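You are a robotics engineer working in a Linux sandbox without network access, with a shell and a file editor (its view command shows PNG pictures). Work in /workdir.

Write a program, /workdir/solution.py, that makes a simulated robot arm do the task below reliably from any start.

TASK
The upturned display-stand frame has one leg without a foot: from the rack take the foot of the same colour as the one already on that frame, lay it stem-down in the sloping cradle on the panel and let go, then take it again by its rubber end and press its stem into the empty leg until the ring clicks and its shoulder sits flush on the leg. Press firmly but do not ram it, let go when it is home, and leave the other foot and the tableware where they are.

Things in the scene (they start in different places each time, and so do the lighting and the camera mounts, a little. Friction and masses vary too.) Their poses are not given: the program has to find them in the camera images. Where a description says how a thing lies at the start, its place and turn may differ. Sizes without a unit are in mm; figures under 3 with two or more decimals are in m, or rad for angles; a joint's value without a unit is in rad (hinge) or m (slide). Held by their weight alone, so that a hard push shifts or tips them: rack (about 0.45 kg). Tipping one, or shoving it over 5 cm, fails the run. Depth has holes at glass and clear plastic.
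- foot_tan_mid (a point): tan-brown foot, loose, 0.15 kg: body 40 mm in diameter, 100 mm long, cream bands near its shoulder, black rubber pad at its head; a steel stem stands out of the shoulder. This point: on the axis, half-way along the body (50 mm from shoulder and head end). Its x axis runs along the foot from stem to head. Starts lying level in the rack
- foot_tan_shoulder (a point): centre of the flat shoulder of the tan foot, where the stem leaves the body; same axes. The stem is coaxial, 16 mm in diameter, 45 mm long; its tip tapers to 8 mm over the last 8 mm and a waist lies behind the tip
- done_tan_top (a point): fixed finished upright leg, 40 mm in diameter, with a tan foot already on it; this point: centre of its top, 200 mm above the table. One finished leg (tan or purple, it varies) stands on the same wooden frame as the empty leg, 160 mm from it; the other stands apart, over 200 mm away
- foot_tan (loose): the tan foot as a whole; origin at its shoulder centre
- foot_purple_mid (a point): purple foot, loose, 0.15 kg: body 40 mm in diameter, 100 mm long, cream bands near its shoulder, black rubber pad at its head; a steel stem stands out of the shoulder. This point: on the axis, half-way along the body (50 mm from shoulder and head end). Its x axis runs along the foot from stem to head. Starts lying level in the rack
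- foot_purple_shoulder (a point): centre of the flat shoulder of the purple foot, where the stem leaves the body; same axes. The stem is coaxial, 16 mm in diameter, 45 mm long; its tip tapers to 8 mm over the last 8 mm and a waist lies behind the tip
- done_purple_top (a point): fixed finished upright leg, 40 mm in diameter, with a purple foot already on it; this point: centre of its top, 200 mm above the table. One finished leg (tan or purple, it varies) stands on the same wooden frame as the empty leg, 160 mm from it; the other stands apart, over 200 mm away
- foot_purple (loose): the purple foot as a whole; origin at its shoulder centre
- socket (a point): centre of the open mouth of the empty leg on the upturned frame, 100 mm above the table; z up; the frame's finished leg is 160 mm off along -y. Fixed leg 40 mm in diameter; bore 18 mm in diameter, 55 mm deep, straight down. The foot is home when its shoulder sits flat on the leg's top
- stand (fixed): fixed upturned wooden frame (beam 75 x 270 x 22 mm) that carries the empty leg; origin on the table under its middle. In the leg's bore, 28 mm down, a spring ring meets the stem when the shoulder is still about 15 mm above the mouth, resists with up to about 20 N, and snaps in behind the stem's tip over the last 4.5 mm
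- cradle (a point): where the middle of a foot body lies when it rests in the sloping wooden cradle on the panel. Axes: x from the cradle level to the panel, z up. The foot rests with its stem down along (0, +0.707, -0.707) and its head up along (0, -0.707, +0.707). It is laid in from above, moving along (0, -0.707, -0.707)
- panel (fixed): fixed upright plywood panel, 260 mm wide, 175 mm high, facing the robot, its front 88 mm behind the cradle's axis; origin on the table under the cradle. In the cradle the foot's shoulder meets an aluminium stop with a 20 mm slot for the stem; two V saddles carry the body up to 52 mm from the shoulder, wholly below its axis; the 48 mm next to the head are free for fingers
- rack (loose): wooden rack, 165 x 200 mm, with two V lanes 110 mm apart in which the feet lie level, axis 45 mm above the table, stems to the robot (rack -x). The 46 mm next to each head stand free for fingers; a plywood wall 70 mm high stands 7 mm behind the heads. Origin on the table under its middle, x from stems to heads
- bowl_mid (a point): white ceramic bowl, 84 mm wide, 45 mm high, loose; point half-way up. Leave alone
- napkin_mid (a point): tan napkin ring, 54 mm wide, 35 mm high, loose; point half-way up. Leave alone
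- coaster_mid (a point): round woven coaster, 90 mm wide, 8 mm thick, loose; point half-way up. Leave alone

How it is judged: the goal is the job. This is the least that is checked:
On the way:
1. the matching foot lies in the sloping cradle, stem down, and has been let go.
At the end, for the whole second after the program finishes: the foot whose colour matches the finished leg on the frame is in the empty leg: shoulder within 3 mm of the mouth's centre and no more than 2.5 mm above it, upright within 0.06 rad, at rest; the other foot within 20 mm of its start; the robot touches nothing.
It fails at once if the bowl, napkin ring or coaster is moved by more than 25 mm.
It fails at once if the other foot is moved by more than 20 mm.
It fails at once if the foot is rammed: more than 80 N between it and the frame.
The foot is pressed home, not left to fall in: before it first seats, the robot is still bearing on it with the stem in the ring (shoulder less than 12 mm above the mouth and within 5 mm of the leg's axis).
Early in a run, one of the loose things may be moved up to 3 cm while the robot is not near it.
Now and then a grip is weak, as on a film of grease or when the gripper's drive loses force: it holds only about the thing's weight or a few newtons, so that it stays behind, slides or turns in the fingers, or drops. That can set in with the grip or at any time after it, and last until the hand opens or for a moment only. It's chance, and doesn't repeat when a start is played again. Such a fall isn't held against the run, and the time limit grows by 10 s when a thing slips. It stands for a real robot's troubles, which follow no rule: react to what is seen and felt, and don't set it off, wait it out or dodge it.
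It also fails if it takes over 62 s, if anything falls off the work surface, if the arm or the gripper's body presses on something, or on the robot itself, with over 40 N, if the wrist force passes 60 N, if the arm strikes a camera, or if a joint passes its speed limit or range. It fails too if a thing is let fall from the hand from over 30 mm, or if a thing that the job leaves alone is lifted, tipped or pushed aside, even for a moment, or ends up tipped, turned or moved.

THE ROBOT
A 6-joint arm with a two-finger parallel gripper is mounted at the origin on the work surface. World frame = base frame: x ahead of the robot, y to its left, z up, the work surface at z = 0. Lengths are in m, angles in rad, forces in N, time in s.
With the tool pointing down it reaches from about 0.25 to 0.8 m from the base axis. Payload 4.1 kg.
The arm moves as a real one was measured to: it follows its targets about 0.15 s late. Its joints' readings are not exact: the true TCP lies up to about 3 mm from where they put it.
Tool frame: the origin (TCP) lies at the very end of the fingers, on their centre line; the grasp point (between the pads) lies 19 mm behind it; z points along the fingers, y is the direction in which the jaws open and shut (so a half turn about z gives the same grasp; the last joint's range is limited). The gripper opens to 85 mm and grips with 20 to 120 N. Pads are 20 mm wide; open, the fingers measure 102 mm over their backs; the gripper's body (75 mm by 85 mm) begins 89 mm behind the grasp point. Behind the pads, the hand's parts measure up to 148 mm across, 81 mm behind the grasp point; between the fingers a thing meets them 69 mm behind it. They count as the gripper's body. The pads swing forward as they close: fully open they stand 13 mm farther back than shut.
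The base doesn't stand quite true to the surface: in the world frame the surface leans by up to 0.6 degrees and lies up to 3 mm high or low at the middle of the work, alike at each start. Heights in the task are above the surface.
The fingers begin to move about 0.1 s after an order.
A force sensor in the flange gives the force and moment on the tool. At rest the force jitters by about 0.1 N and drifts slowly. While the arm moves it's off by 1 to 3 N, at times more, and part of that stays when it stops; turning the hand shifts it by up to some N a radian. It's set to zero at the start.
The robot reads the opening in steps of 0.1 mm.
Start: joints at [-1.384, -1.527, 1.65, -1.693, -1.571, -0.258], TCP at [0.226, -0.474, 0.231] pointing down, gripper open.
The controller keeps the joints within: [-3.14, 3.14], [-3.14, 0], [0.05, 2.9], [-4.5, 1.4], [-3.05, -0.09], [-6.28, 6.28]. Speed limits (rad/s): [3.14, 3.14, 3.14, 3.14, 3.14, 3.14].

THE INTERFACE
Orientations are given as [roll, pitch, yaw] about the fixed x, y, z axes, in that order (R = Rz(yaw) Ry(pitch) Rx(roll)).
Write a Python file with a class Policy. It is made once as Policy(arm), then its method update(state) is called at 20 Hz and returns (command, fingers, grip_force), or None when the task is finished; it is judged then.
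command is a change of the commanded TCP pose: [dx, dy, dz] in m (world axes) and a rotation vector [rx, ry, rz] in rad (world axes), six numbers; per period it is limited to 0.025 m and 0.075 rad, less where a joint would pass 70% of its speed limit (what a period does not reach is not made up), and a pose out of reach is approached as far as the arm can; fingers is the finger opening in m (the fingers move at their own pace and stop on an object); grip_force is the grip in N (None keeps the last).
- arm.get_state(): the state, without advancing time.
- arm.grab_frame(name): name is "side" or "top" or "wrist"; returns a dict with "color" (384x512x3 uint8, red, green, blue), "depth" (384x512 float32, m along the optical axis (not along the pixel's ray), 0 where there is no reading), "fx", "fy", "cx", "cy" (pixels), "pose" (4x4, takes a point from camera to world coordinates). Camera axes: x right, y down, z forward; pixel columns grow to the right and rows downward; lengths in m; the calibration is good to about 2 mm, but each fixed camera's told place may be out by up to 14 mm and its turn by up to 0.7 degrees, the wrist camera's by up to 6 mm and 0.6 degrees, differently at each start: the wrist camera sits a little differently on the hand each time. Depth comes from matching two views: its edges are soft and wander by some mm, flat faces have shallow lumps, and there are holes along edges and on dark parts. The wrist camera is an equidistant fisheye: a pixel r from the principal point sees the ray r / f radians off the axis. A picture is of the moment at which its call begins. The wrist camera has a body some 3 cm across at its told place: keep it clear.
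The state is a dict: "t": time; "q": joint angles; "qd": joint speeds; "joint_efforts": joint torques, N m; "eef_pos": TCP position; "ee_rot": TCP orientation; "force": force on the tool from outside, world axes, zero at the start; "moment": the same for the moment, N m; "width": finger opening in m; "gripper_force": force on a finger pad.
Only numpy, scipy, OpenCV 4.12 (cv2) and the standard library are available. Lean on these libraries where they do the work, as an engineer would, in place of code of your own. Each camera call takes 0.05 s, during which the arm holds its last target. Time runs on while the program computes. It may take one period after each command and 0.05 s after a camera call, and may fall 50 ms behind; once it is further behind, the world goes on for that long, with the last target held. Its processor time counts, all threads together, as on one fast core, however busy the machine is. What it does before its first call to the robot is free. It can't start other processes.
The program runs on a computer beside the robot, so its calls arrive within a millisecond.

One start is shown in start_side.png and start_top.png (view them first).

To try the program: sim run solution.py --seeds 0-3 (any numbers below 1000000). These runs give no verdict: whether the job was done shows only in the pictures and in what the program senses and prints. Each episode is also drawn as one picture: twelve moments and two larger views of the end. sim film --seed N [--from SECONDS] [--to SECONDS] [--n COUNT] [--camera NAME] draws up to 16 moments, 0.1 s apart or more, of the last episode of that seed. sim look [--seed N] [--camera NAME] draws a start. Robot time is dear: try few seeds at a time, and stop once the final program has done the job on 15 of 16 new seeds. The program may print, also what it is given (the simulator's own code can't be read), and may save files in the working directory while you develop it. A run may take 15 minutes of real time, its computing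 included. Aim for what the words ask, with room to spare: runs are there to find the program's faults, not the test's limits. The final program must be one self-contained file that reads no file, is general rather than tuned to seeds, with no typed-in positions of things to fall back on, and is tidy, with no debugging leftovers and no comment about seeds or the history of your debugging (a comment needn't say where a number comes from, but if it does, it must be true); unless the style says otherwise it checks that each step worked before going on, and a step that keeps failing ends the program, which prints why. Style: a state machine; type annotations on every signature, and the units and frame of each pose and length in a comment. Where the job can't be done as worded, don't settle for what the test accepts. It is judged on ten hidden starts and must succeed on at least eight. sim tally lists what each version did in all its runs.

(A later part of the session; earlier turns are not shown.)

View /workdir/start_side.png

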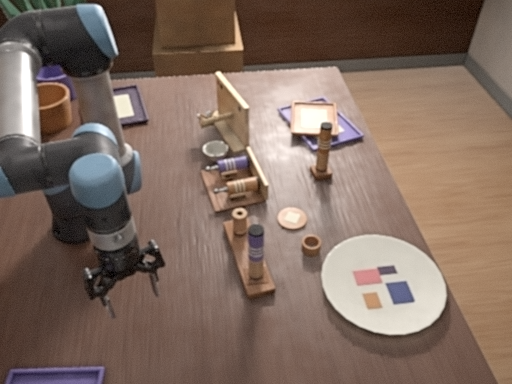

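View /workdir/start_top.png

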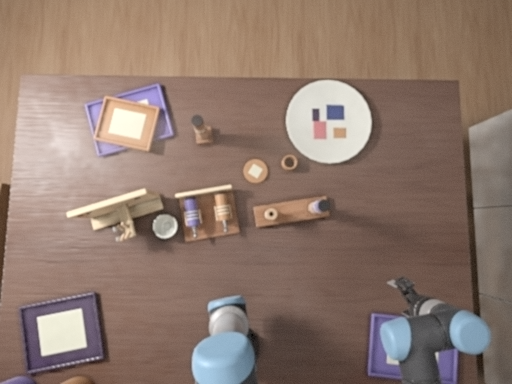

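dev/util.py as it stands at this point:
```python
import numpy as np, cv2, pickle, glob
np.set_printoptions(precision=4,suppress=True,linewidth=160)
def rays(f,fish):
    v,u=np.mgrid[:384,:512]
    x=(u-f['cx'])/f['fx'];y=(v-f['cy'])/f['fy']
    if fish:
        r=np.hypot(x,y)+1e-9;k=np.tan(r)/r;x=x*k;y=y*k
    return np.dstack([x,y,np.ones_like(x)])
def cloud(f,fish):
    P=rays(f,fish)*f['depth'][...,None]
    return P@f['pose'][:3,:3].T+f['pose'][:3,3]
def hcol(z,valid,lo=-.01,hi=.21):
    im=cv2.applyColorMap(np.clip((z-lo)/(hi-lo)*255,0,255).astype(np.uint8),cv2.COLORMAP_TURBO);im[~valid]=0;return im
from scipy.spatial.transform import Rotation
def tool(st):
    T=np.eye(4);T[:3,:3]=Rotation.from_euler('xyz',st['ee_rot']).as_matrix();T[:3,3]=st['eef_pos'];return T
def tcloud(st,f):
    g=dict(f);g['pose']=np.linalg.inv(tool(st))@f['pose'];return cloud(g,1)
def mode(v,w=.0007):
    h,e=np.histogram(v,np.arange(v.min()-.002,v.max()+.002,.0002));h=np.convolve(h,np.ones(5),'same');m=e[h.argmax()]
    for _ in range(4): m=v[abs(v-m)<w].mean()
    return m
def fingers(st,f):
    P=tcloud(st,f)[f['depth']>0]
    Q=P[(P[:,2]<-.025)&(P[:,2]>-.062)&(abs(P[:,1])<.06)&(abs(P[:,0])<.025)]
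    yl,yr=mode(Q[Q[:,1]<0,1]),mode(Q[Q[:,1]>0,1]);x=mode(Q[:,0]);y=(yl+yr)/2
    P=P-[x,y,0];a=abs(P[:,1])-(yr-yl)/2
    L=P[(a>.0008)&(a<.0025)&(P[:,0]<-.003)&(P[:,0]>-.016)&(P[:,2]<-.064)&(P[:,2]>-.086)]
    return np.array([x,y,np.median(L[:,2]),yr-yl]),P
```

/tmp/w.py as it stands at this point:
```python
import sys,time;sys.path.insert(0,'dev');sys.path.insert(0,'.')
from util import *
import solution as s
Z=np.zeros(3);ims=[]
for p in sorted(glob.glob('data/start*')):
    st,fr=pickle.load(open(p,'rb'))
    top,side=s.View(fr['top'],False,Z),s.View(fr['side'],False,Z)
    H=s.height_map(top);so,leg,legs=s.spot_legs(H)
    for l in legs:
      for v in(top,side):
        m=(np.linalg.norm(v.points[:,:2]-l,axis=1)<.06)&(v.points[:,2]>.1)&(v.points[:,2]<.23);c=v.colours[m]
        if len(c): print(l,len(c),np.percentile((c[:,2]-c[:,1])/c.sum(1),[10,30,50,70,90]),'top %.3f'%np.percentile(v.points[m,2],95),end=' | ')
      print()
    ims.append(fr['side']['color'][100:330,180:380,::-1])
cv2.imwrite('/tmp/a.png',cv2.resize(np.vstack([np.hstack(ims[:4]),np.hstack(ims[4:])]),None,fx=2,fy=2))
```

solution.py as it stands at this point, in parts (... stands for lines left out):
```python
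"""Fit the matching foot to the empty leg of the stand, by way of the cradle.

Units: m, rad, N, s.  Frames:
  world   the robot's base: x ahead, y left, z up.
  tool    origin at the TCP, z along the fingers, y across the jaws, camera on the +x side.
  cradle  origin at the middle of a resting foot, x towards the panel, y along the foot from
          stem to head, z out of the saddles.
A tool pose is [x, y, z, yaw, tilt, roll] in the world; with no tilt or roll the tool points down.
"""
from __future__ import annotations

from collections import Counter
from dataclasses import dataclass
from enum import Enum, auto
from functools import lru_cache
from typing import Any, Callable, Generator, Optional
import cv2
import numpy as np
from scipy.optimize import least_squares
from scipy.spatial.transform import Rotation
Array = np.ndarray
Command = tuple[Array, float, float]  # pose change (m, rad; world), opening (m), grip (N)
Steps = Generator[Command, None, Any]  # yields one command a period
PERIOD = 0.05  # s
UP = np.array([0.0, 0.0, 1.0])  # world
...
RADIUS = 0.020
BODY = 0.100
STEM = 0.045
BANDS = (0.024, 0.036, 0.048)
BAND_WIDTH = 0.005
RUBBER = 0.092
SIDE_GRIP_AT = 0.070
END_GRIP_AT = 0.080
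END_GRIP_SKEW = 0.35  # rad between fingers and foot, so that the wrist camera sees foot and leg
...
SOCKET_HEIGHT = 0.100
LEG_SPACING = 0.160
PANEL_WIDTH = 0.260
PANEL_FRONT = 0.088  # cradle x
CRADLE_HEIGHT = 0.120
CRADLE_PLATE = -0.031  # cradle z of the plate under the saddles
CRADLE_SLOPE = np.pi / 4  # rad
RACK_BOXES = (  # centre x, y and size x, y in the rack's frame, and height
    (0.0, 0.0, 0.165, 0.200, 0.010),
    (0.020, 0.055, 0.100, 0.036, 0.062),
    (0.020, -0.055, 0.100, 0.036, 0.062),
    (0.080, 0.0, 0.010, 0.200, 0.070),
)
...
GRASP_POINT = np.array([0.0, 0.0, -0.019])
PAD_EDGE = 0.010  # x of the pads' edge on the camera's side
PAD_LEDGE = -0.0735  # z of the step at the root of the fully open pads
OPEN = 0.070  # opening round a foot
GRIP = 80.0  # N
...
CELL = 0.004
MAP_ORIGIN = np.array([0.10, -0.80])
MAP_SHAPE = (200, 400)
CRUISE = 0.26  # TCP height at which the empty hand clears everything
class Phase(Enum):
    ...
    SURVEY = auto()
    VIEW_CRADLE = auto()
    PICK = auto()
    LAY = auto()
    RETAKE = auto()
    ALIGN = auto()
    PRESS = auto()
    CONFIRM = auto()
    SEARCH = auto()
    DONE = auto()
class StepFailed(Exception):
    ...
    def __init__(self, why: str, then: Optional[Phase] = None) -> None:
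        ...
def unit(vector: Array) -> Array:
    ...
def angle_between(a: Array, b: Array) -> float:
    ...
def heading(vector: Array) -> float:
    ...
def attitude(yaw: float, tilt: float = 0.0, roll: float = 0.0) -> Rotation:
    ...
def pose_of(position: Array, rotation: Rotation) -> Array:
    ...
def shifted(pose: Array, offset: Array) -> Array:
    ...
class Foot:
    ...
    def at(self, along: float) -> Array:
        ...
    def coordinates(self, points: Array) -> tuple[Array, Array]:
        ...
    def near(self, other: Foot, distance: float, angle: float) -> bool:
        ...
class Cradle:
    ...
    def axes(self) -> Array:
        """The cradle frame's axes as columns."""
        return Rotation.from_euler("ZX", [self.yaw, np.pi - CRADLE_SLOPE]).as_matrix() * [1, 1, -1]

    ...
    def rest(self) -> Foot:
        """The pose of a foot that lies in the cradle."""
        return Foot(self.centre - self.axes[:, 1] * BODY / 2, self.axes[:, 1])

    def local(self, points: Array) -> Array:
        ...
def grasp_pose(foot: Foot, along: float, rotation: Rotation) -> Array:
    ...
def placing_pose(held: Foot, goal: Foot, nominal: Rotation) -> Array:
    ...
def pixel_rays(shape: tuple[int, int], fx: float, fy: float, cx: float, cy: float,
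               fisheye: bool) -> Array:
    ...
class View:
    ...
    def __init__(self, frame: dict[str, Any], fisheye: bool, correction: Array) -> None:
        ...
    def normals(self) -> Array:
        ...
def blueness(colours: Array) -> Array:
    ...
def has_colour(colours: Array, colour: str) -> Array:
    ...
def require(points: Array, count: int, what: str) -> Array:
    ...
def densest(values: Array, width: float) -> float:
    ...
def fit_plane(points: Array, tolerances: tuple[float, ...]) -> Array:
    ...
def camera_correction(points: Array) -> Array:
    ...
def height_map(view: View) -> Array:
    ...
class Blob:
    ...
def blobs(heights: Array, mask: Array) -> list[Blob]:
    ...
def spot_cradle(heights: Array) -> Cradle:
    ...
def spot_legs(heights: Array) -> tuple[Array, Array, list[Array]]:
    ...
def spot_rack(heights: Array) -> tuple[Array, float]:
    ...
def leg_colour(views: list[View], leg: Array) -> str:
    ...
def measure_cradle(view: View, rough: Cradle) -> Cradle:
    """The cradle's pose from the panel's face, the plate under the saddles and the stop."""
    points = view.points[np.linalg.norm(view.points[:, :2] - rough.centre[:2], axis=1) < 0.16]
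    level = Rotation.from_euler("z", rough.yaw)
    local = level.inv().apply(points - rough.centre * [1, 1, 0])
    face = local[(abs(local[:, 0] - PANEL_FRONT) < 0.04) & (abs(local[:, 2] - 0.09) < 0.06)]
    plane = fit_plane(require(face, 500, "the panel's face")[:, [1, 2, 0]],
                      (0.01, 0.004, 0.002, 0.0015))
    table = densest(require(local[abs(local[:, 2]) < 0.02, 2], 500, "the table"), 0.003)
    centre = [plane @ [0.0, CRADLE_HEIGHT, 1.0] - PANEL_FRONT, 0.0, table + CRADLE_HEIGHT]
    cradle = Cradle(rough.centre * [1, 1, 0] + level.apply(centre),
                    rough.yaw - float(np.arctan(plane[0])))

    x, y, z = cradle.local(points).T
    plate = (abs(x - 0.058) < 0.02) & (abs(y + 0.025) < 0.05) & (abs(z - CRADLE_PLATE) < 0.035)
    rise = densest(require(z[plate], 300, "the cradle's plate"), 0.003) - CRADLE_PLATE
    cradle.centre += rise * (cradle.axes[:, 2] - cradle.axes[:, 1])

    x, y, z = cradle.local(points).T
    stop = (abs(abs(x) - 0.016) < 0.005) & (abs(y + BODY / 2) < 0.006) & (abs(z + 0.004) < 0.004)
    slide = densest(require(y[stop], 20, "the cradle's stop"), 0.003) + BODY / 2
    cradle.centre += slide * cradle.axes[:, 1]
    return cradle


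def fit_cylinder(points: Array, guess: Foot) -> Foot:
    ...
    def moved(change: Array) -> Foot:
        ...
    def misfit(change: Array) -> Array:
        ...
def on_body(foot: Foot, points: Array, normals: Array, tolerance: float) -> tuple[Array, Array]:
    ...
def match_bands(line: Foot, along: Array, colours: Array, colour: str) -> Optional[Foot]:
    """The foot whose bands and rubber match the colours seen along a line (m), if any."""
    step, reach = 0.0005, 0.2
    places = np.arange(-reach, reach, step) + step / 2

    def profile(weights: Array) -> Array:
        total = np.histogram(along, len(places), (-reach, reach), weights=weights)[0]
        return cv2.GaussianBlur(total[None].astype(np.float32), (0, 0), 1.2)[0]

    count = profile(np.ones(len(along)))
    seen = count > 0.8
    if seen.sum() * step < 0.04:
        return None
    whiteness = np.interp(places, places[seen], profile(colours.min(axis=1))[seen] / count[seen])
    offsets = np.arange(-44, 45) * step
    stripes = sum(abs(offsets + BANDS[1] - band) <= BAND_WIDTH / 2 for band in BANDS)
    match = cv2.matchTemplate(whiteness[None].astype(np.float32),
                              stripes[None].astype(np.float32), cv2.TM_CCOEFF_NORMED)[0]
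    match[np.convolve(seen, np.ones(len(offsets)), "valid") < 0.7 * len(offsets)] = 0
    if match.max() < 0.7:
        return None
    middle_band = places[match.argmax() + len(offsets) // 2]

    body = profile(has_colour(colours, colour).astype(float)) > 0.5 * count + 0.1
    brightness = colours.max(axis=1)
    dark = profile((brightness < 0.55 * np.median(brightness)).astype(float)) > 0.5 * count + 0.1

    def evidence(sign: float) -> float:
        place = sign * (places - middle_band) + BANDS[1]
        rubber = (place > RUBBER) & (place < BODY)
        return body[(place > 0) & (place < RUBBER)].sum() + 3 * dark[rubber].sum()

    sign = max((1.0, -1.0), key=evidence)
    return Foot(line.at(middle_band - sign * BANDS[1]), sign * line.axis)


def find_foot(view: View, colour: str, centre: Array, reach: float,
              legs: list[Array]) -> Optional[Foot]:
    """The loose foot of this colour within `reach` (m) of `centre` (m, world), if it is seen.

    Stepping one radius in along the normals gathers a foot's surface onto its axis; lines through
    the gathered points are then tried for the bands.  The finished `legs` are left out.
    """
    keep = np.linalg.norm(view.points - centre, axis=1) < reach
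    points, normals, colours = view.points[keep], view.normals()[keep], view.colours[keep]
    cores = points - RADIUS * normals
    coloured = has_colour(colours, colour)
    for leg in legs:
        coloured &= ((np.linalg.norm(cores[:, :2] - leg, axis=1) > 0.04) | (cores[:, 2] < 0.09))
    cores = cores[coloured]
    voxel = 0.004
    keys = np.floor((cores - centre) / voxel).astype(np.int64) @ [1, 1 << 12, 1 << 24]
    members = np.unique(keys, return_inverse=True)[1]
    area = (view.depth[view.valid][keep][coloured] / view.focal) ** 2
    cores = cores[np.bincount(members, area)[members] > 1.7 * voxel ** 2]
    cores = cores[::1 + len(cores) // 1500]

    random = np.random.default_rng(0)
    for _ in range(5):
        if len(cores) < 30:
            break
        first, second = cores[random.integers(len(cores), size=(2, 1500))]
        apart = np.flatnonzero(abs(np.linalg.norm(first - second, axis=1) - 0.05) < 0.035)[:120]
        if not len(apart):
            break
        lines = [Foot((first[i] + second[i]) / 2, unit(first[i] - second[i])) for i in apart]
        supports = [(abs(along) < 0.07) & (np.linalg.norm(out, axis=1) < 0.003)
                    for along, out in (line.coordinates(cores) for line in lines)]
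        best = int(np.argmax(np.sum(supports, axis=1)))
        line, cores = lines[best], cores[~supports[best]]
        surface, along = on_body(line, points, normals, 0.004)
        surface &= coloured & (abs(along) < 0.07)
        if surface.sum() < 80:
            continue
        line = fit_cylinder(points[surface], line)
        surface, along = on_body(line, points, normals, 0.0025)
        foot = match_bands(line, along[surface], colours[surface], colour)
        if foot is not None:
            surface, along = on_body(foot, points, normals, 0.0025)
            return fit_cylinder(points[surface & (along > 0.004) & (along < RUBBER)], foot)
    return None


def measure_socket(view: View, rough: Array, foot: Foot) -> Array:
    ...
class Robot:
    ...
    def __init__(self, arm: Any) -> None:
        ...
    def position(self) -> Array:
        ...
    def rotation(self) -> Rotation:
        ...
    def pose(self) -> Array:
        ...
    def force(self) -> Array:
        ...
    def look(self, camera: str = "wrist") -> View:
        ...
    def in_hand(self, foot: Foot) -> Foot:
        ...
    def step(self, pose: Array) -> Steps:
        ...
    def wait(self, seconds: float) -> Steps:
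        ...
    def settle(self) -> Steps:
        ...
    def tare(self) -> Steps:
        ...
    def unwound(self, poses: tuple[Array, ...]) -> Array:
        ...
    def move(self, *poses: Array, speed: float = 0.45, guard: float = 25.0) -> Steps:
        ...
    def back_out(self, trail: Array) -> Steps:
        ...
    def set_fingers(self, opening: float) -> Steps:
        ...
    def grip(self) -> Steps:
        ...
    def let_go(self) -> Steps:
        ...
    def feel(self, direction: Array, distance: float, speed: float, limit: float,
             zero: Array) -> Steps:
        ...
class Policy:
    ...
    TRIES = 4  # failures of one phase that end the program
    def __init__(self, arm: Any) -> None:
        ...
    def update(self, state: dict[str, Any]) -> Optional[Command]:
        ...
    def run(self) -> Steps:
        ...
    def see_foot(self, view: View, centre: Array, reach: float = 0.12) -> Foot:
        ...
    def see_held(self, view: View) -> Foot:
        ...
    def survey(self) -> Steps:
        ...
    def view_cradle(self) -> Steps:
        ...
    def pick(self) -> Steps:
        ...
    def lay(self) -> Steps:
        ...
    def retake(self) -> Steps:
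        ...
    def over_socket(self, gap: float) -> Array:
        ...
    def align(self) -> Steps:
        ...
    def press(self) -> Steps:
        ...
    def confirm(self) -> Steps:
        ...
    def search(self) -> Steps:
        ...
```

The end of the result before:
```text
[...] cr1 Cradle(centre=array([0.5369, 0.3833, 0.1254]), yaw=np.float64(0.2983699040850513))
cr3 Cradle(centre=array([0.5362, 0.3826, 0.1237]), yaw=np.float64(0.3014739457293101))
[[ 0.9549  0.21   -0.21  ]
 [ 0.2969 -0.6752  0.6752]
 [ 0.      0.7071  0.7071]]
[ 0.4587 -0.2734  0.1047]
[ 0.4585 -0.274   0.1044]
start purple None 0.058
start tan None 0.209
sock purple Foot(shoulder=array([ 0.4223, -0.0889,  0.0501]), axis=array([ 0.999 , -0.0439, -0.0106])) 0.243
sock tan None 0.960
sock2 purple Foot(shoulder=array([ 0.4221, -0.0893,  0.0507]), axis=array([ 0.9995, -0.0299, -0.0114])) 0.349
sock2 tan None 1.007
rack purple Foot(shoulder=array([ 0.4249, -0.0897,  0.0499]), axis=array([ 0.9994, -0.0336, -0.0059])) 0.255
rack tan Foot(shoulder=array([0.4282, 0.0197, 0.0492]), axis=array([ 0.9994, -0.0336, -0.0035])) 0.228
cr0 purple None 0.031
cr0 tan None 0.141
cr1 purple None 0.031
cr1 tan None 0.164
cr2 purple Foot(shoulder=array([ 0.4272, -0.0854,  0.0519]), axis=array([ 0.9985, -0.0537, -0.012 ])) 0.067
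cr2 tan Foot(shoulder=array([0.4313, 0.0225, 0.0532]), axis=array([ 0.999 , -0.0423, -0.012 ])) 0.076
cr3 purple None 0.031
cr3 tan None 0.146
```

```bash
cd /workdir; python3 - <<'E'
t=open('solution.py').read()
def rep(a,b):
    global t
    assert t.count(a)==1,a
    t=t.replace(a,b)
rep("""y along the foot from
          stem to head""","""y down the foot from
          head to stem""")
rep('Rotation.from_euler("ZX", [self.yaw, np.pi - CRADLE_SLOPE]).as_matrix() * [1, 1, -1]','Rotation.from_euler("ZX", [self.yaw, -CRADLE_SLOPE]).as_matrix()')
rep("Foot(self.centre - self.axes[:, 1] * BODY / 2, self.axes[:, 1])","Foot(self.centre + self.axes[:, 1] * BODY / 2, -self.axes[:, 1])")
rep("abs(y + 0.025) < 0.05","abs(y - 0.025) < 0.05")
rep("cradle.axes[:, 2] - cradle.axes[:, 1]","cradle.axes[:, 2] + cradle.axes[:, 1]")
rep("abs(y + BODY / 2) < 0.006","abs(y - BODY / 2) < 0.006")
rep("0.003) + BODY / 2","0.003) - BODY / 2")
rep("""    sign = max((1.0, -1.0), key=evidence)
""","""    if body[abs(places - middle_band) < BANDS[1]].sum() * step < 0.02:
        return None
    sign = max((1.0, -1.0), key=evidence)
""")
rep("""            surface, along = on_body(foot, points, normals, 0.0025)
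            return fit_cylinder(points[surface & (along > 0.004) & (along < RUBBER)], foot)
""","""            surface, along = on_body(foot, points, normals, 0.0025)
            return fit_cylinder(points[surface & (along > 0.004) & (along < RUBBER)], foot)
""")
open('solution.py','w').write(t)
E
cat > dev/rec.py <<'E'
"""Runs solution.Policy and records what it senses."""
import sys,time,pickle,os,traceback
sys.path.insert(0,'/workdir')
import numpy as np, solution as S
np.set_printoptions(precision=4,suppress=True,linewidth=170)
class Arm:
    def __init__(s,arm): s.arm=arm;s.frames=[]
    def get_state(s): return s.arm.get_state()
    def grab_frame(s,n):
        st=s.arm.get_state();f=s.arm.grab_frame(n);s.frames.append((n,st,f));return f
class Policy(S.Policy):
    def __init__(s,arm):
        s.rec=Arm(arm);s.log=[];s.ph='';s.tag=str(time.time_ns())[-12:-4];s.saved=False
        super().__init__(s.rec)
        for n in [p.name.lower() for p in S.Phase if p.name!='DONE']:
            def w(n=n,h=getattr(s,n)):
                s.ph=n;print('%.1f >'%s.robot.state['t'],n);return h()
            setattr(s,n,w)
    def see_foot(s,*a,**k):
        f=super().see_foot(*a,**k);r=s.robot;h=r.in_hand(f)
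        x=''
        if s.ph in('retake','lay'): x='cradle %s ang %.3f'%((s.cradle.local(f.at(.05))*1000).round(1),S.angle_between(f.axis,s.cradle.rest.axis))
        if s.ph in('align','press','confirm'): x='sock %s'%((f.shoulder-s.socket)*1000).round(1)
        print('   %.1f foot'%r.state['t'],f.shoulder,f.axis.round(3),'hand',(h.shoulder*1000).round(1),h.axis.round(3),x);return f
    def save(s):
        pickle.dump(dict(frames=s.rec.frames,log=s.log,shift=s.robot.camera_shift,colour=s.colour,legs=s.legs,cradle=vars(s.cradle) if s.cradle else None,socket=s.socket),open(f'/workdir/data/run_{s.tag}.pkl','wb'));print('saved',s.tag)
    def hook(s,st,c): return c
    def update(s,st):
        try: c=super().update(st)
        except Exception: traceback.print_exc(file=sys.stdout);c=None
        s.log.append((s.ph,st,s.robot.target.copy(),s.robot.opening))
        if c is None or (st['t']>60 and not s.saved): s.saved=True;s.save()
        return c and s.hook(st,c)
E
sim run dev/rec.py --seeds 0-1
```

```text
seed 0: ran (29.52 s, 0.22 s of it while the program computed)
  peaks (forces smoothed over 0.04 s; joint_speed as a share of its limit): {'wrist_N': 25.65, 'joint_speed': 0.67}
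  printed:
    0.0 > survey
    0.1 > view_cradle
    3.3 > pick
       5.0 foot [ 0.4096 -0.1433  0.0494] [ 0.986 -0.165 -0.007] hand [ 60.7 -62.8 170.6] [-0.999  0.035  0.007] 
       6.3 foot [ 0.4091 -0.1418  0.0488] [ 0.987 -0.163 -0.006] hand [70.3  1.3 31.8] [-1.     0.002 -0.001] 
       8.6 foot [ 0.4085 -0.1419  0.092 ] [ 0.985 -0.162  0.053] hand [ 70.5  -0.2 -12.6] [-0.998  0.001 -0.059] 
    8.6 > lay
       11.1 foot [0.5133 0.2819 0.122 ] [ 0.117 -0.699  0.706] hand [ 69.9  -0.3 -12.7] [-0.998  0.002 -0.058] cradle [-0.2 -3.6 45. ] ang 0.003
    14.1 > retake
       15.7 foot [0.5179 0.2537 0.0871] [ 0.123 -0.692  0.712] hand [ 28.1  -0.3 106.8] [-0.338  0.009 -0.941] cradle [0.2 0.9 0.6] ang 0.011
       18.2 foot [0.5175 0.2544 0.1461] [ 0.124 -0.692  0.711] hand [27.4 -1.  57.3] [-0.338  0.01  -0.941] cradle [ -0.1 -40.3  42.7] ang 0.011
    18.2 > align
       20.4 foot [ 0.4872 -0.3368  0.1854] [-0.003 -0.002  1.   ] hand [27.3 -0.8 56.5] [-0.34   0.007 -0.941] sock [ 0.2  1.  85.4]
       21.3 foot [ 0.476  -0.3385  0.1567] [-0.002 -0.001  1.   ] hand [27.4 -0.7 56.7] [-0.341  0.005 -0.94 ] sock [ 0.1  0.1 52.7]
    21.3 > press
    26.7 > confirm
       28.1 foot [ 0.4767 -0.338   0.1041] [0.017 0.006 1.   ] hand [ 26.6  -0.2 114.5] [-0.331  0.02  -0.943] sock [0.3 0.5 0.3]
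    28.1 s: the purple foot is home.
    saved 63473632
seed 1: ran (30.72 s, 0.22 s of it while the program computed)
  peaks (forces smoothed over 0.04 s; joint_speed as a share of its limit): {'wrist_N': 26.47, 'joint_speed': 0.69}
  printed:
    0.0 > survey
    0.1 > view_cradle
    3.5 > pick
       5.3 foot [ 0.424  -0.0896  0.0504] [ 0.999 -0.038 -0.006] hand [ 46.  -72.1 169.6] [-0.999 -0.036  0.006] 
       6.5 foot [ 0.4236 -0.0896  0.0494] [ 0.999 -0.035 -0.006] hand [70.  -0.5 32.3] [-1.     0.005 -0.   ] 
       8.9 foot [ 0.4236 -0.0893  0.0981] [ 0.999 -0.034 -0.007] hand [ 70.   -0.2 -17.9] [-1.     0.002  0.   ] 
    8.9 > lay
       11.7 foot [0.5173 0.4455 0.1231] [ 0.21  -0.675  0.707] hand [ 70.3  -0.2 -17.9] [-1.     0.004 -0.   ] cradle [ 0.1 -2.7 45.3] ang 0.001
    14.9 > retake
       16.6 foot [0.5261 0.4159 0.0886] [ 0.21  -0.668  0.713] hand [ 26.3  -0.5 106.2] [-0.335  0.004 -0.942] cradle [-0.1 -0.1 -0.5] ang 0.010
       19.0 foot [0.5258 0.4168 0.1475] [ 0.212 -0.671  0.71 ] hand [27.1 -0.4 57.4] [-0.339  0.005 -0.941] cradle [ -0.1 -41.1  41.6] ang 0.006
    19.0 > align
       21.6 foot [ 0.4501 -0.2549  0.1843] [ 0.006 -0.023  1.   ] hand [29.3 -0.5 57.1] [-0.36   0.005 -0.933] sock [-0.6  2.9 84.3]
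       22.4 foot [ 0.4573 -0.2758  0.1586] [-0.005 -0.002  1.   ] hand [29.1 -0.2 56.5] [-0.36  -0.    -0.933] sock [ 0.2  0.6 53.6]
    22.4 > press
    27.9 > confirm
       29.4 foot [ 0.4575 -0.2758  0.1052] [0.01  0.015 1.   ] hand [ 27.4  -0.1 114.5] [-0.35   0.014 -0.937] sock [ 0.2 -0.1  0.4]
    29.4 s: the purple foot is home.
    saved 63489206
seed 0 drawn, picture: /workdir/pics/film_12_0.png
seed 1 drawn, picture: /workdir/pics/film_12_1.png
2 run
```

View /workdir/pics/film_12_0.png

```bash
cd /workdir; cat > dev/show.py <<'E'
import sys;sys.path.insert(0,'dev');sys.path.insert(0,'.')
from util import *
D=pickle.load(open(f'data/run_{sys.argv[1]}.pkl','rb'))
if len(sys.argv)>2:
    a,b=map(float,sys.argv[2:4]);k=int(sys.argv[4]) if len(sys.argv)>4 else 1;z=None
    for ph,st,tg,op in [l for l in D['log'] if a<=l[1]['t']<=b][::k]:
        if z is None: z=st['force'],st['moment']
        print('%-7s %.2f'%(ph,st['t']),(st['eef_pos']*1000).round(1),'lag',((tg[:3]-st['eef_pos'])*1000).round(2),'F',(st['force']-z[0]).round(1),'M',(st['moment']-z[1]).round(2),'w %.1f g %.0f'%(st['width']*1000,st['gripper_force']))
else:
    ims=[]
    for n,st,f in D['frames']:
        im=f['color'][...,::-1].copy();cv2.putText(im,'%.1f'%st['t'],(5,25),0,.8,(0,255,255),2);ims.append(im)
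    ims=ims[3:];ims+=[ims[0]*0]*(-len(ims)%4)
    cv2.imwrite('/tmp/a.png',np.vstack([np.hstack(ims[i:i+4]) for i in range(0,len(ims),4)]))
E
python3 dev/show.py 63473632; python3 dev/show.py 63473632 6.9 8.7 2; python3 dev/show.py 63473632 11.9 13.7 2;python3 dev/show.py 63473632 21.3 27.4 2
```

View /tmp/a.png

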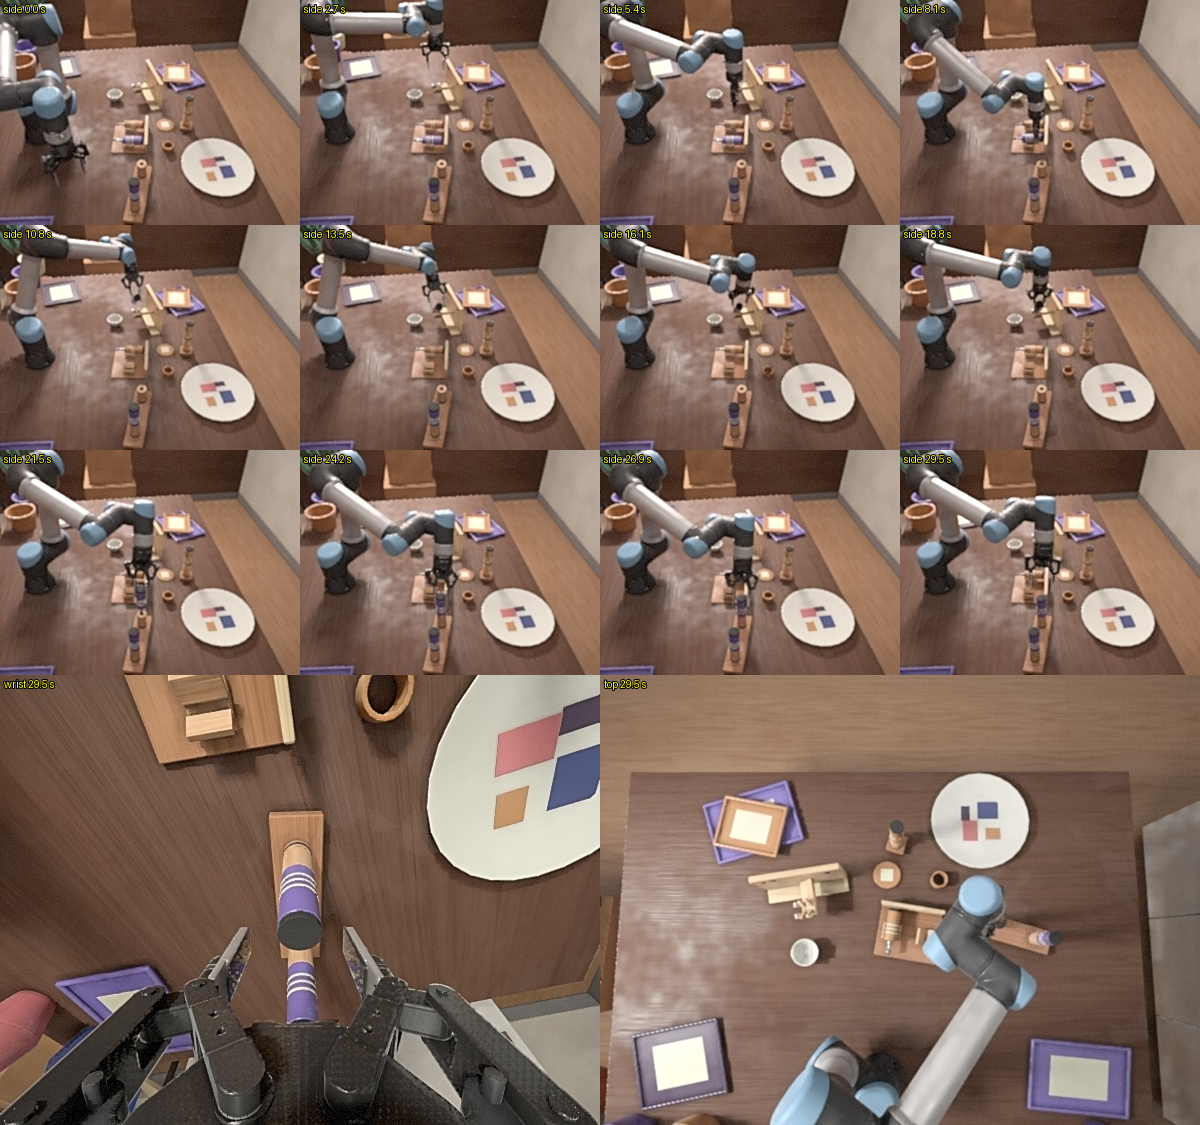

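```text
pick    6.91 [ 478.3 -153.8   46.5] lag [ -0.22   0.57 -15.64] F [0. 0. 0.] M [0. 0. 0.] w 70.0 g 0
pick    7.01 [ 478.1 -153.4   37.4] lag [-0.03  0.24 -8.04] F [ 0.5 -0.7 -0.6] M [ 0.01 -0.    0.01] w 70.0 g 0
pick    7.11 [ 478.  -153.3   32.2] lag [ 0.02  0.07 -2.89] F [ 0.3  0.1 -0.5] M [ 0.01 -0.   -0.01] w 70.0 g 0
pick    7.21 [ 478.  -153.2   30.1] lag [ 0.07 -0.01 -0.77] F [ 0.5 -0.2 -0.4] M [ 0.01 -0.    0.  ] w 70.0 g 0
pick    7.31 [ 478.  -153.2   29.5] lag [ 0.02 -0.   -0.2 ] F [ 1.  -0.3 -0.6] M [ 0.   -0.01  0.  ] w 70.0 g 0
pick    7.41 [ 478.  -153.2   29.4] lag [ 0.    0.   -0.05] F [ 0.6 -0.5 -0.3] M [ 0. -0.  0.] w 70.0 g 0
pick    7.51 [ 478.  -153.2   29.3] lag [-0.    0.01 -0.02] F [ 0.7 -0.2 -0.7] M [-0.   -0.02  0.  ] w 56.6 g 0
pick    7.61 [ 478.  -153.2   29.3] lag [-0.    0.   -0.01] F [ 0.6 -0.6 -0. ] M [0.08 0.01 0.  ] w 41.7 g 0
pick    7.71 [ 478.3 -153.1   29.6] lag [-0.21 -0.07  0.12] F [-0.6  2.4  6.9] M [ 0.85  0.56 -0.04] w 35.4 g 82
pick    7.81 [ 478.2 -153.1   29.7] lag [-0.19 -0.11  5.49] F [2.6 4.7 1.8] M [ 1.27 -0.37 -0.01] w 35.4 g 81
pick    7.91 [ 477.9 -153.    31.1] lag [ 0.15 -0.2  16.96] F [ 0.6  0.5 -2.3] M [ 0.13  0.02 -0.02] w 38.6 g 21
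pick    8.01 [ 477.8 -153.    37.8] lag [ 0.26 -0.18 25.08] F [ 0.2 -0.7 -3.6] M [-0.01 -0.04  0.01] w 34.8 g 88
pick    8.11 [ 478.  -153.1   49.8] lag [ 0.09 -0.07 24.89] F [ 0.6 -0.5 -2.8] M [ 0.   -0.06  0.  ] w 34.8 g 88
pick    8.21 [ 478.1 -153.3   63.1] lag [-0.09  0.05 15.96] F [-0.4  0.1 -1.7] M [-0.   -0.04  0.  ] w 34.8 g 88
pick    8.31 [ 478.2 -153.3   73. ] lag [-0.19  0.12  6.32] F [ 0.3 -0.6 -1.9] M [ 0.   -0.04 -0.01] w 34.8 g 88
pick    8.41 [ 478.2 -153.3   77.4] lag [-0.12  0.06  1.86] F [ 0.3 -0.5 -2.4] M [ 0.01 -0.05 -0.  ] w 34.8 g 88
pick    8.51 [ 478.  -153.2   78.7] lag [ 0.   -0.02  0.58] F [ 0.7 -0.  -2.9] M [-0.01 -0.07  0.01] w 34.8 g 88
lay     8.66 [ 478.  -153.2   79.1] lag [ 0.05 -0.04  1.78] F [ 0.6 -0.5 -3.2] M [-0.   -0.07  0.  ] w 34.8 g 88
lay     11.91 [527.4 198.3 133.9] lag [ 0.83 -4.35 -4.29] F [0. 0. 0.] M [0. 0. 0.] w 34.8 g 88
lay     12.01 [527.8 195.6 131. ] lag [ 0.42 -1.69 -1.56] F [-0.5 -0.4 -1. ] M [-0.01  0.01 -0.01] w 34.8 g 88
lay     12.11 [528.  194.4 129.8] lag [ 0.22 -0.49 -0.32] F [-0.3  0.1 -0.2] M [-0.    0.01 -0.01] w 34.8 g 88
lay     12.21 [528.1 194.  129.4] lag [ 0.13 -0.13  0.04] F [-0.7  0.3 -0.1] M [-0.    0.01 -0.  ] w 34.8 g 88
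lay     12.31 [528.1 193.9 129.3] lag [ 0.11 -0.04  0.16] F [-0.7  0.5 -0.1] M [-0.    0.   -0.01] w 34.8 g 88
lay     12.41 [528.1 193.9 129.3] lag [ 0.19 -0.57 -0.39] F [-0.8  0.6 -0.3] M [ 0.    0.01 -0.  ] w 34.8 g 88
lay     12.51 [528.2 193.7 129.1] lag [ 0.24 -0.94 -0.76] F [-0.4  0.9 -0.3] M [ 0.01 -0.   -0.01] w 34.8 g 88
lay     12.61 [528.2 193.2 128.6] lag [ 0.26 -1.06 -0.88] F [-0.4  0.6 -0.1] M [ 0.    0.   -0.01] w 34.8 g 88
lay     12.71 [528.4 192.8 128.2] lag [ 0.15 -1.16 -1.01] F [0.9 2.2 1.5] M [ 0.15 -0.34  0.26] w 34.8 g 88
lay     12.81 [528.8 192.4 127.9] lag [-0.28 -0.07  0.02] F [2.6 5.  3.2] M [ 0.32 -0.71  0.56] w 34.8 g 89
lay     12.91 [528.9 192.2 127.7] lag [-0.46  0.11  0.19] F [3.3 4.6 2.7] M [ 0.54 -0.97  0.76] w 34.8 g 89
lay     13.01 [528.8 192.4 127.9] lag [-0.33 -0.08  0.01] F [3.2 2.6 1.5] M [ 0.32 -0.82  0.65] w 34.8 g 88
lay     13.11 [528.8 192.5 128. ] lag [-0.3  -0.14 -0.09] F [2.9 2.6 1.2] M [ 0.26 -0.78  0.61] w 34.8 g 88
lay     13.21 [528.5 192.3 127.9] lag [-0.    0.01  0.03] F [-0.3  0.3  1.7] M [-0.31 -0.05 -0.01] w 48.2 g 0
lay     13.31 [528.5 192.3 127.9] lag [0.   0.   0.01] F [-0.3  0.3  1.6] M [-0.3  -0.04 -0.  ] w 63.3 g 0
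lay     13.41 [528.5 192.3 127.9] lag [0.01 0.   0.02] F [-0.4 -0.   1.5] M [-0.3  -0.04  0.  ] w 70.0 g 0
lay     13.51 [528.5 192.3 127.9] lag [-0.55  3.35  3.39] F [-0.4  0.2  1.6] M [-0.31 -0.05 -0.01] w 70.0 g 0
lay     13.61 [528.2 193.2 128.7] lag [-1.91 12.23 12.45] F [-0.2 -0.4  0.8] M [-0.32 -0.05 -0.01] w 70.0 g 0
press   21.37 [ 474.3 -344.8  219.2] lag [ 0.03 -0.09  0.18] F [0. 0. 0.] M [0. 0. 0.] w 35.8 g 80
press   21.47 [ 474.3 -344.8  219.1] lag [0.49 0.03 0.31] F [-0.1 -0.1 -0.1] M [-0.   -0.   -0.01] w 35.8 g 80
press   21.57 [ 474.4 -344.8  219.1] lag [ 0.41 -0.04 -1.69] F [ 0.2  0.2 -0.1] M [-0.    0.   -0.02] w 35.8 g 80
press   21.67 [ 474.6 -344.8  218.6] lag [ 0.14 -0.04 -3.12] F [ 0.2  0.1 -0.4] M [-0.   -0.02 -0.02] w 35.8 g 80
press   21.77 [ 474.7 -344.7  217. ] lag [ 0.07 -0.08 -3.51] F [0.4 0.5 0.1] M [-0.   -0.01  0.01] w 35.8 g 80
press   21.87 [ 474.7 -344.7  215.1] lag [ 0.05 -0.08 -3.62] F [ 0.2 -0.3  0.4] M [-0.01 -0.01 -0.01] w 35.8 g 80
press   21.97 [ 474.7 -344.7  213.1] lag [ 0.05 -0.09 -3.66] F [-0.3 -0.  -0. ] M [-0.    0.   -0.01] w 35.8 g 80
press   22.07 [ 474.7 -344.7  211.1] lag [ 0.05 -0.09 -3.66] F [ 0.3 -0.3  0.4] M [ 0.   -0.01 -0.  ] w 35.8 g 80
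press   22.17 [ 474.7 -344.7  209.1] lag [ 0.06 -0.09 -3.65] F [-0.2 -0.2 -0.3] M [-0.01 -0.01  0.  ] w 35.8 g 80
press   22.27 [ 474.7 -344.7  207.1] lag [ 0.06 -0.09 -3.66] F [-0.1  0.   0.1] M [-0.01  0.   -0.01] w 35.8 g 80
press   22.37 [ 474.7 -344.7  205.1] lag [ 0.05 -0.08 -3.68] F [-0.   0.6  0. ] M [ 0.01 -0.01 -0.01] w 35.8 g 80
press   22.47 [ 474.8 -344.7  203.2] lag [-0.04 -0.1  -3.72] F [ 0.5  0.3 -0.1] M [ 0.12 -0.29  0.05] w 35.8 g 80
press   22.57 [ 474.9 -344.7  201.2] lag [-0.09 -0.15 -3.7 ] F [ 1.1 -0.1  0.3] M [ 0.11 -0.41  0.08] w 35.8 g 80
press   22.67 [ 474.9 -344.7  199.2] lag [-0.09 -0.14 -3.71] F [ 0.8 -0.2 -0. ] M [ 0.11 -0.42  0.09] w 35.8 g 80
press   22.77 [ 474.9 -344.7  197.2] lag [-0.1  -0.15 -3.71] F [1.  0.1 0.4] M [ 0.13 -0.4   0.08] w 35.8 g 80
press   22.87 [ 474.9 -344.7  195.2] lag [-0.1  -0.15 -3.71] F [1.6 0.8 0.1] M [ 0.13 -0.38  0.07] w 35.8 g 80
press   22.97 [ 474.9 -344.7  193.2] lag [-0.09 -0.15 -3.7 ] F [ 0.6 -0.3 -0.1] M [ 0.1  -0.38  0.08] w 35.8 g 80
press   23.07 [ 474.9 -344.7  191.2] lag [-0.09 -0.13 -3.72] F [ 0.5 -0.3  0.4] M [ 0.09 -0.38  0.08] w 35.8 g 80
press   23.17 [ 474.9 -344.7  189.2] lag [-0.08 -0.15 -3.71] F [ 0.7  0.3 -0.2] M [ 0.11 -0.37  0.06] w 35.8 g 80
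press   23.27 [ 474.9 -344.7  187.2] lag [-0.08 -0.15 -2.7 ] F [ 0.6  0.2 -0.1] M [ 0.1  -0.35  0.06] w 35.8 g 80
press   23.37 [ 474.9 -344.7  185.5] lag [-0.07 -0.16 -2.05] F [1.1 0.4 0.3] M [ 0.11 -0.37  0.07] w 35.8 g 80
press   23.47 [ 474.9 -344.7  184.3] lag [-0.07 -0.15 -1.83] F [ 0.8 -0.1 -0. ] M [ 0.11 -0.35  0.06] w 35.8 g 80
press   23.57 [ 474.9 -344.7  183.2] lag [-0.07 -0.14 -1.78] F [1.3 0.  0.2] M [ 0.09 -0.36  0.07] w 35.8 g 80
press   23.67 [ 474.9 -344.7  182.4] lag [-0.16 -0.11 -1.9 ] F [0.9 0.4 1.9] M [ 0.09 -0.49  0.1 ] w 35.8 g 81
press   23.77 [ 475.1 -344.7  181.5] lag [-0.34 -0.1  -2.08] F [2.1 0.9 3.2] M [ 0.14 -0.81  0.18] w 35.8 g 81
press   23.87 [ 475.1 -344.8  180.7] lag [-0.28 -0.02 -2.23] F [0.4 1.2 5.1] M [ 0.02 -0.12  0.02] w 35.8 g 81
press   23.97 [ 475.  -344.9  179.8] lag [-0.24  0.08 -2.37] F [0.2 0.9 5.9] M [-0.17  0.03 -0.01] w 35.8 g 81
press   24.07 [ 475. -345.  179.] lag [-0.25  0.18 -2.54] F [0.2 0.9 6.8] M [-0.31  0.04 -0.  ] w 35.8 g 81
press   24.17 [ 475.1 -345.   178.1] lag [-0.31  0.21 -2.64] F [0.8 0.9 7.9] M [-0.34 -0.07  0.04] w 35.8 g 81
press   24.27 [ 475.1 -345.   177. ] lag [-0.34  0.14 -2.58] F [1.2 0.9 6.8] M [-0.2  -0.19  0.06] w 35.8 g 81
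press   24.37 [ 475.1 -344.9  175.9] lag [-0.31  0.08 -2.46] F [1.3 0.8 4.9] M [-0.08 -0.33  0.09] w 35.8 g 81
press   24.47 [ 475.  -344.7  174.5] lag [-0.24 -0.09 -2.08] F [1.3 0.2 1.8] M [ 0.1  -0.57  0.13] w 35.8 g 81
press   24.57 [ 475.  -344.7  173.4] lag [-0.21 -0.11 -1.96] F [1.8 0.8 1.7] M [ 0.11 -0.6   0.13] w 35.8 g 81
press   24.67 [ 475.  -344.7  172.4] lag [-0.26 -0.12 -1.99] F [1.4 1.1 1.9] M [ 0.12 -0.6   0.14] w 35.8 g 81
press   24.77 [ 475.  -344.7  171.4] lag [-0.24 -0.11 -1.98] F [1.3 0.7 1.7] M [ 0.12 -0.62  0.14] w 35.8 g 81
press   24.87 [ 475.  -344.6  170.3] lag [-0.23 -0.19 -1.51] F [ 2.   0.3 -1.2] M [ 0.26 -0.85  0.19] w 35.8 g 80
press   24.97 [ 474.9 -344.4  169. ] lag [-0.14 -0.4  -0.47] F [ 2.4  0.5 -4.2] M [ 0.59 -1.08  0.23] w 35.8 g 80
press   25.07 [ 474.9 -344.3  168.3] lag [-0.13 -0.46 -0.07] F [ 3.1  0.5 -4.4] M [ 0.6  -1.14  0.25] w 35.8 g 80
press   25.17 [ 474.9 -344.4  167.9] lag [-0.13 -0.43 -0.02] F [ 2.7  0.2 -3.9] M [ 0.51 -1.06  0.22] w 35.8 g 80
press   25.27 [ 475.  -344.4  167.6] lag [-0.13 -0.4  -0.04] F [ 2.6 -0.1 -4.1] M [ 0.5  -1.04  0.23] w 35.8 g 80
press   25.37 [ 475.  -344.4  167.3] lag [-0.13 -0.39 -0.03] F [ 2.4  0.2 -3.5] M [ 0.46 -1.04  0.22] w 35.8 g 80
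press   25.47 [ 475.  -344.4  167.1] lag [-0.14 -0.38 -0.06] F [ 2.8  0.4 -2.8] M [ 0.42 -1.04  0.22] w 35.8 g 80
press   25.57 [ 475.  -344.5  167. ] lag [-0.17 -0.33 -0.28] F [1.9 1.3 0.3] M [ 0.5  -0.56  0.09] w 35.8 g 81
press   25.67 [ 475.1 -344.6  166.9] lag [-0.21 -0.24 -0.54] F [1.3 2.2 3.6] M [ 0.52 -0.21  0.  ] w 35.8 g 81
press   25.77 [ 475.1 -344.6  166.9] lag [-0.24 -0.15 -0.79] F [0.8 2.8 6.3] M [ 0.47  0.04 -0.06] w 35.8 g 81
press   25.87 [ 475.1 -344.7  166.8] lag [-0.28 -0.04 -1.03] F [-0.   3.7  9. ] M [ 0.47  0.38 -0.15] w 35.8 g 82
press   25.97 [ 475.2 -344.8  166.8] lag [-0.32  0.08 -1.28] F [-0.5  4.  11.8] M [ 0.38  0.62 -0.18] w 35.8 g 82
press   26.07 [ 475.2 -344.8  166.7] lag [-0.36  0.22 -1.54] F [-0.9  4.6 14.6] M [ 0.35  0.95 -0.27] w 35.8 g 82
press   26.17 [ 475.2 -344.8  166.7] lag [-0.41  0.35 -1.79] F [-1.4  5.2 17. ] M [ 0.28  1.19 -0.32] w 35.8 g 82
press   26.27 [ 475.3 -344.9  166.7] lag [-0.47  0.49 -2.05] F [-2.   5.7 19.6] M [ 0.24  1.53 -0.42] w 35.8 g 83
press   26.37 [ 475.2 -344.8  166.6] lag [-0.52  0.62 -2.29] F [-2.5  6.1 22.1] M [ 0.17  1.81 -0.48] w 35.8 g 83
press   26.47 [ 475.2 -344.8  166.6] lag [-0.59  0.74 -2.55] F [-2.6  6.6 24.6] M [ 0.06  2.04 -0.53] w 35.8 g 83
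press   26.57 [ 475.2 -344.8  166.5] lag [-0.58  0.71 -1.91] F [-3.2  6.6 26.8] M [-0.09  2.2  -0.54] w 35.8 g 83
press   26.67 [ 475.2 -344.7  166.6] lag [-0.56  0.6  -1.96] F [-1.9  5.1 22.8] M [-0.28  1.66 -0.37] w 35.8 g 83
confirm 26.77 [ 475.2 -344.6  166.6] lag [-0.54  0.57 -1.95] F [-1.4  4.4 21.6] M [-0.35  1.46 -0.31] w 35.8 g 83
confirm 26.87 [ 475.  -344.3  165.8] lag [-0.36  0.27 -1.19] F [-1.2 -0.5  1. ] M [-0.16  0.05 -0.01] w 41.8 g 0
confirm 26.97 [ 474.7 -344.   164.7] lag [-0.01 -0.01 -0.09] F [-0.2 -0.1  1.6] M [-0.16  0.05 -0.02] w 56.7 g 0
confirm 27.07 [ 474.7 -344.1  164.6] lag [ 0.    0.01 -0.01] F [-0.  -0.3  1.4] M [-0.18  0.04 -0.01] w 69.7 g 0
confirm 27.17 [ 474.7 -344.1  164.6] lag [0.1  0.36 1.  ] F [-0.1 -0.3  1.4] M [-0.17  0.04 -0.01] w 70.0 g 0
confirm 27.27 [ 474.6 -343.9  164.8] lag [0.71 2.16 6.34] F [ 0.1 -0.2  1.2] M [-0.18  0.04 -0.  ] w 70.0 g 0
confirm 27.37 [ 474.8 -343.1  166.9] lag [ 1.69  5.28 15.47] F [-0.1 -0.7  0.2] M [-0.18  0.04  0.  ] w 70.0 g 0
```

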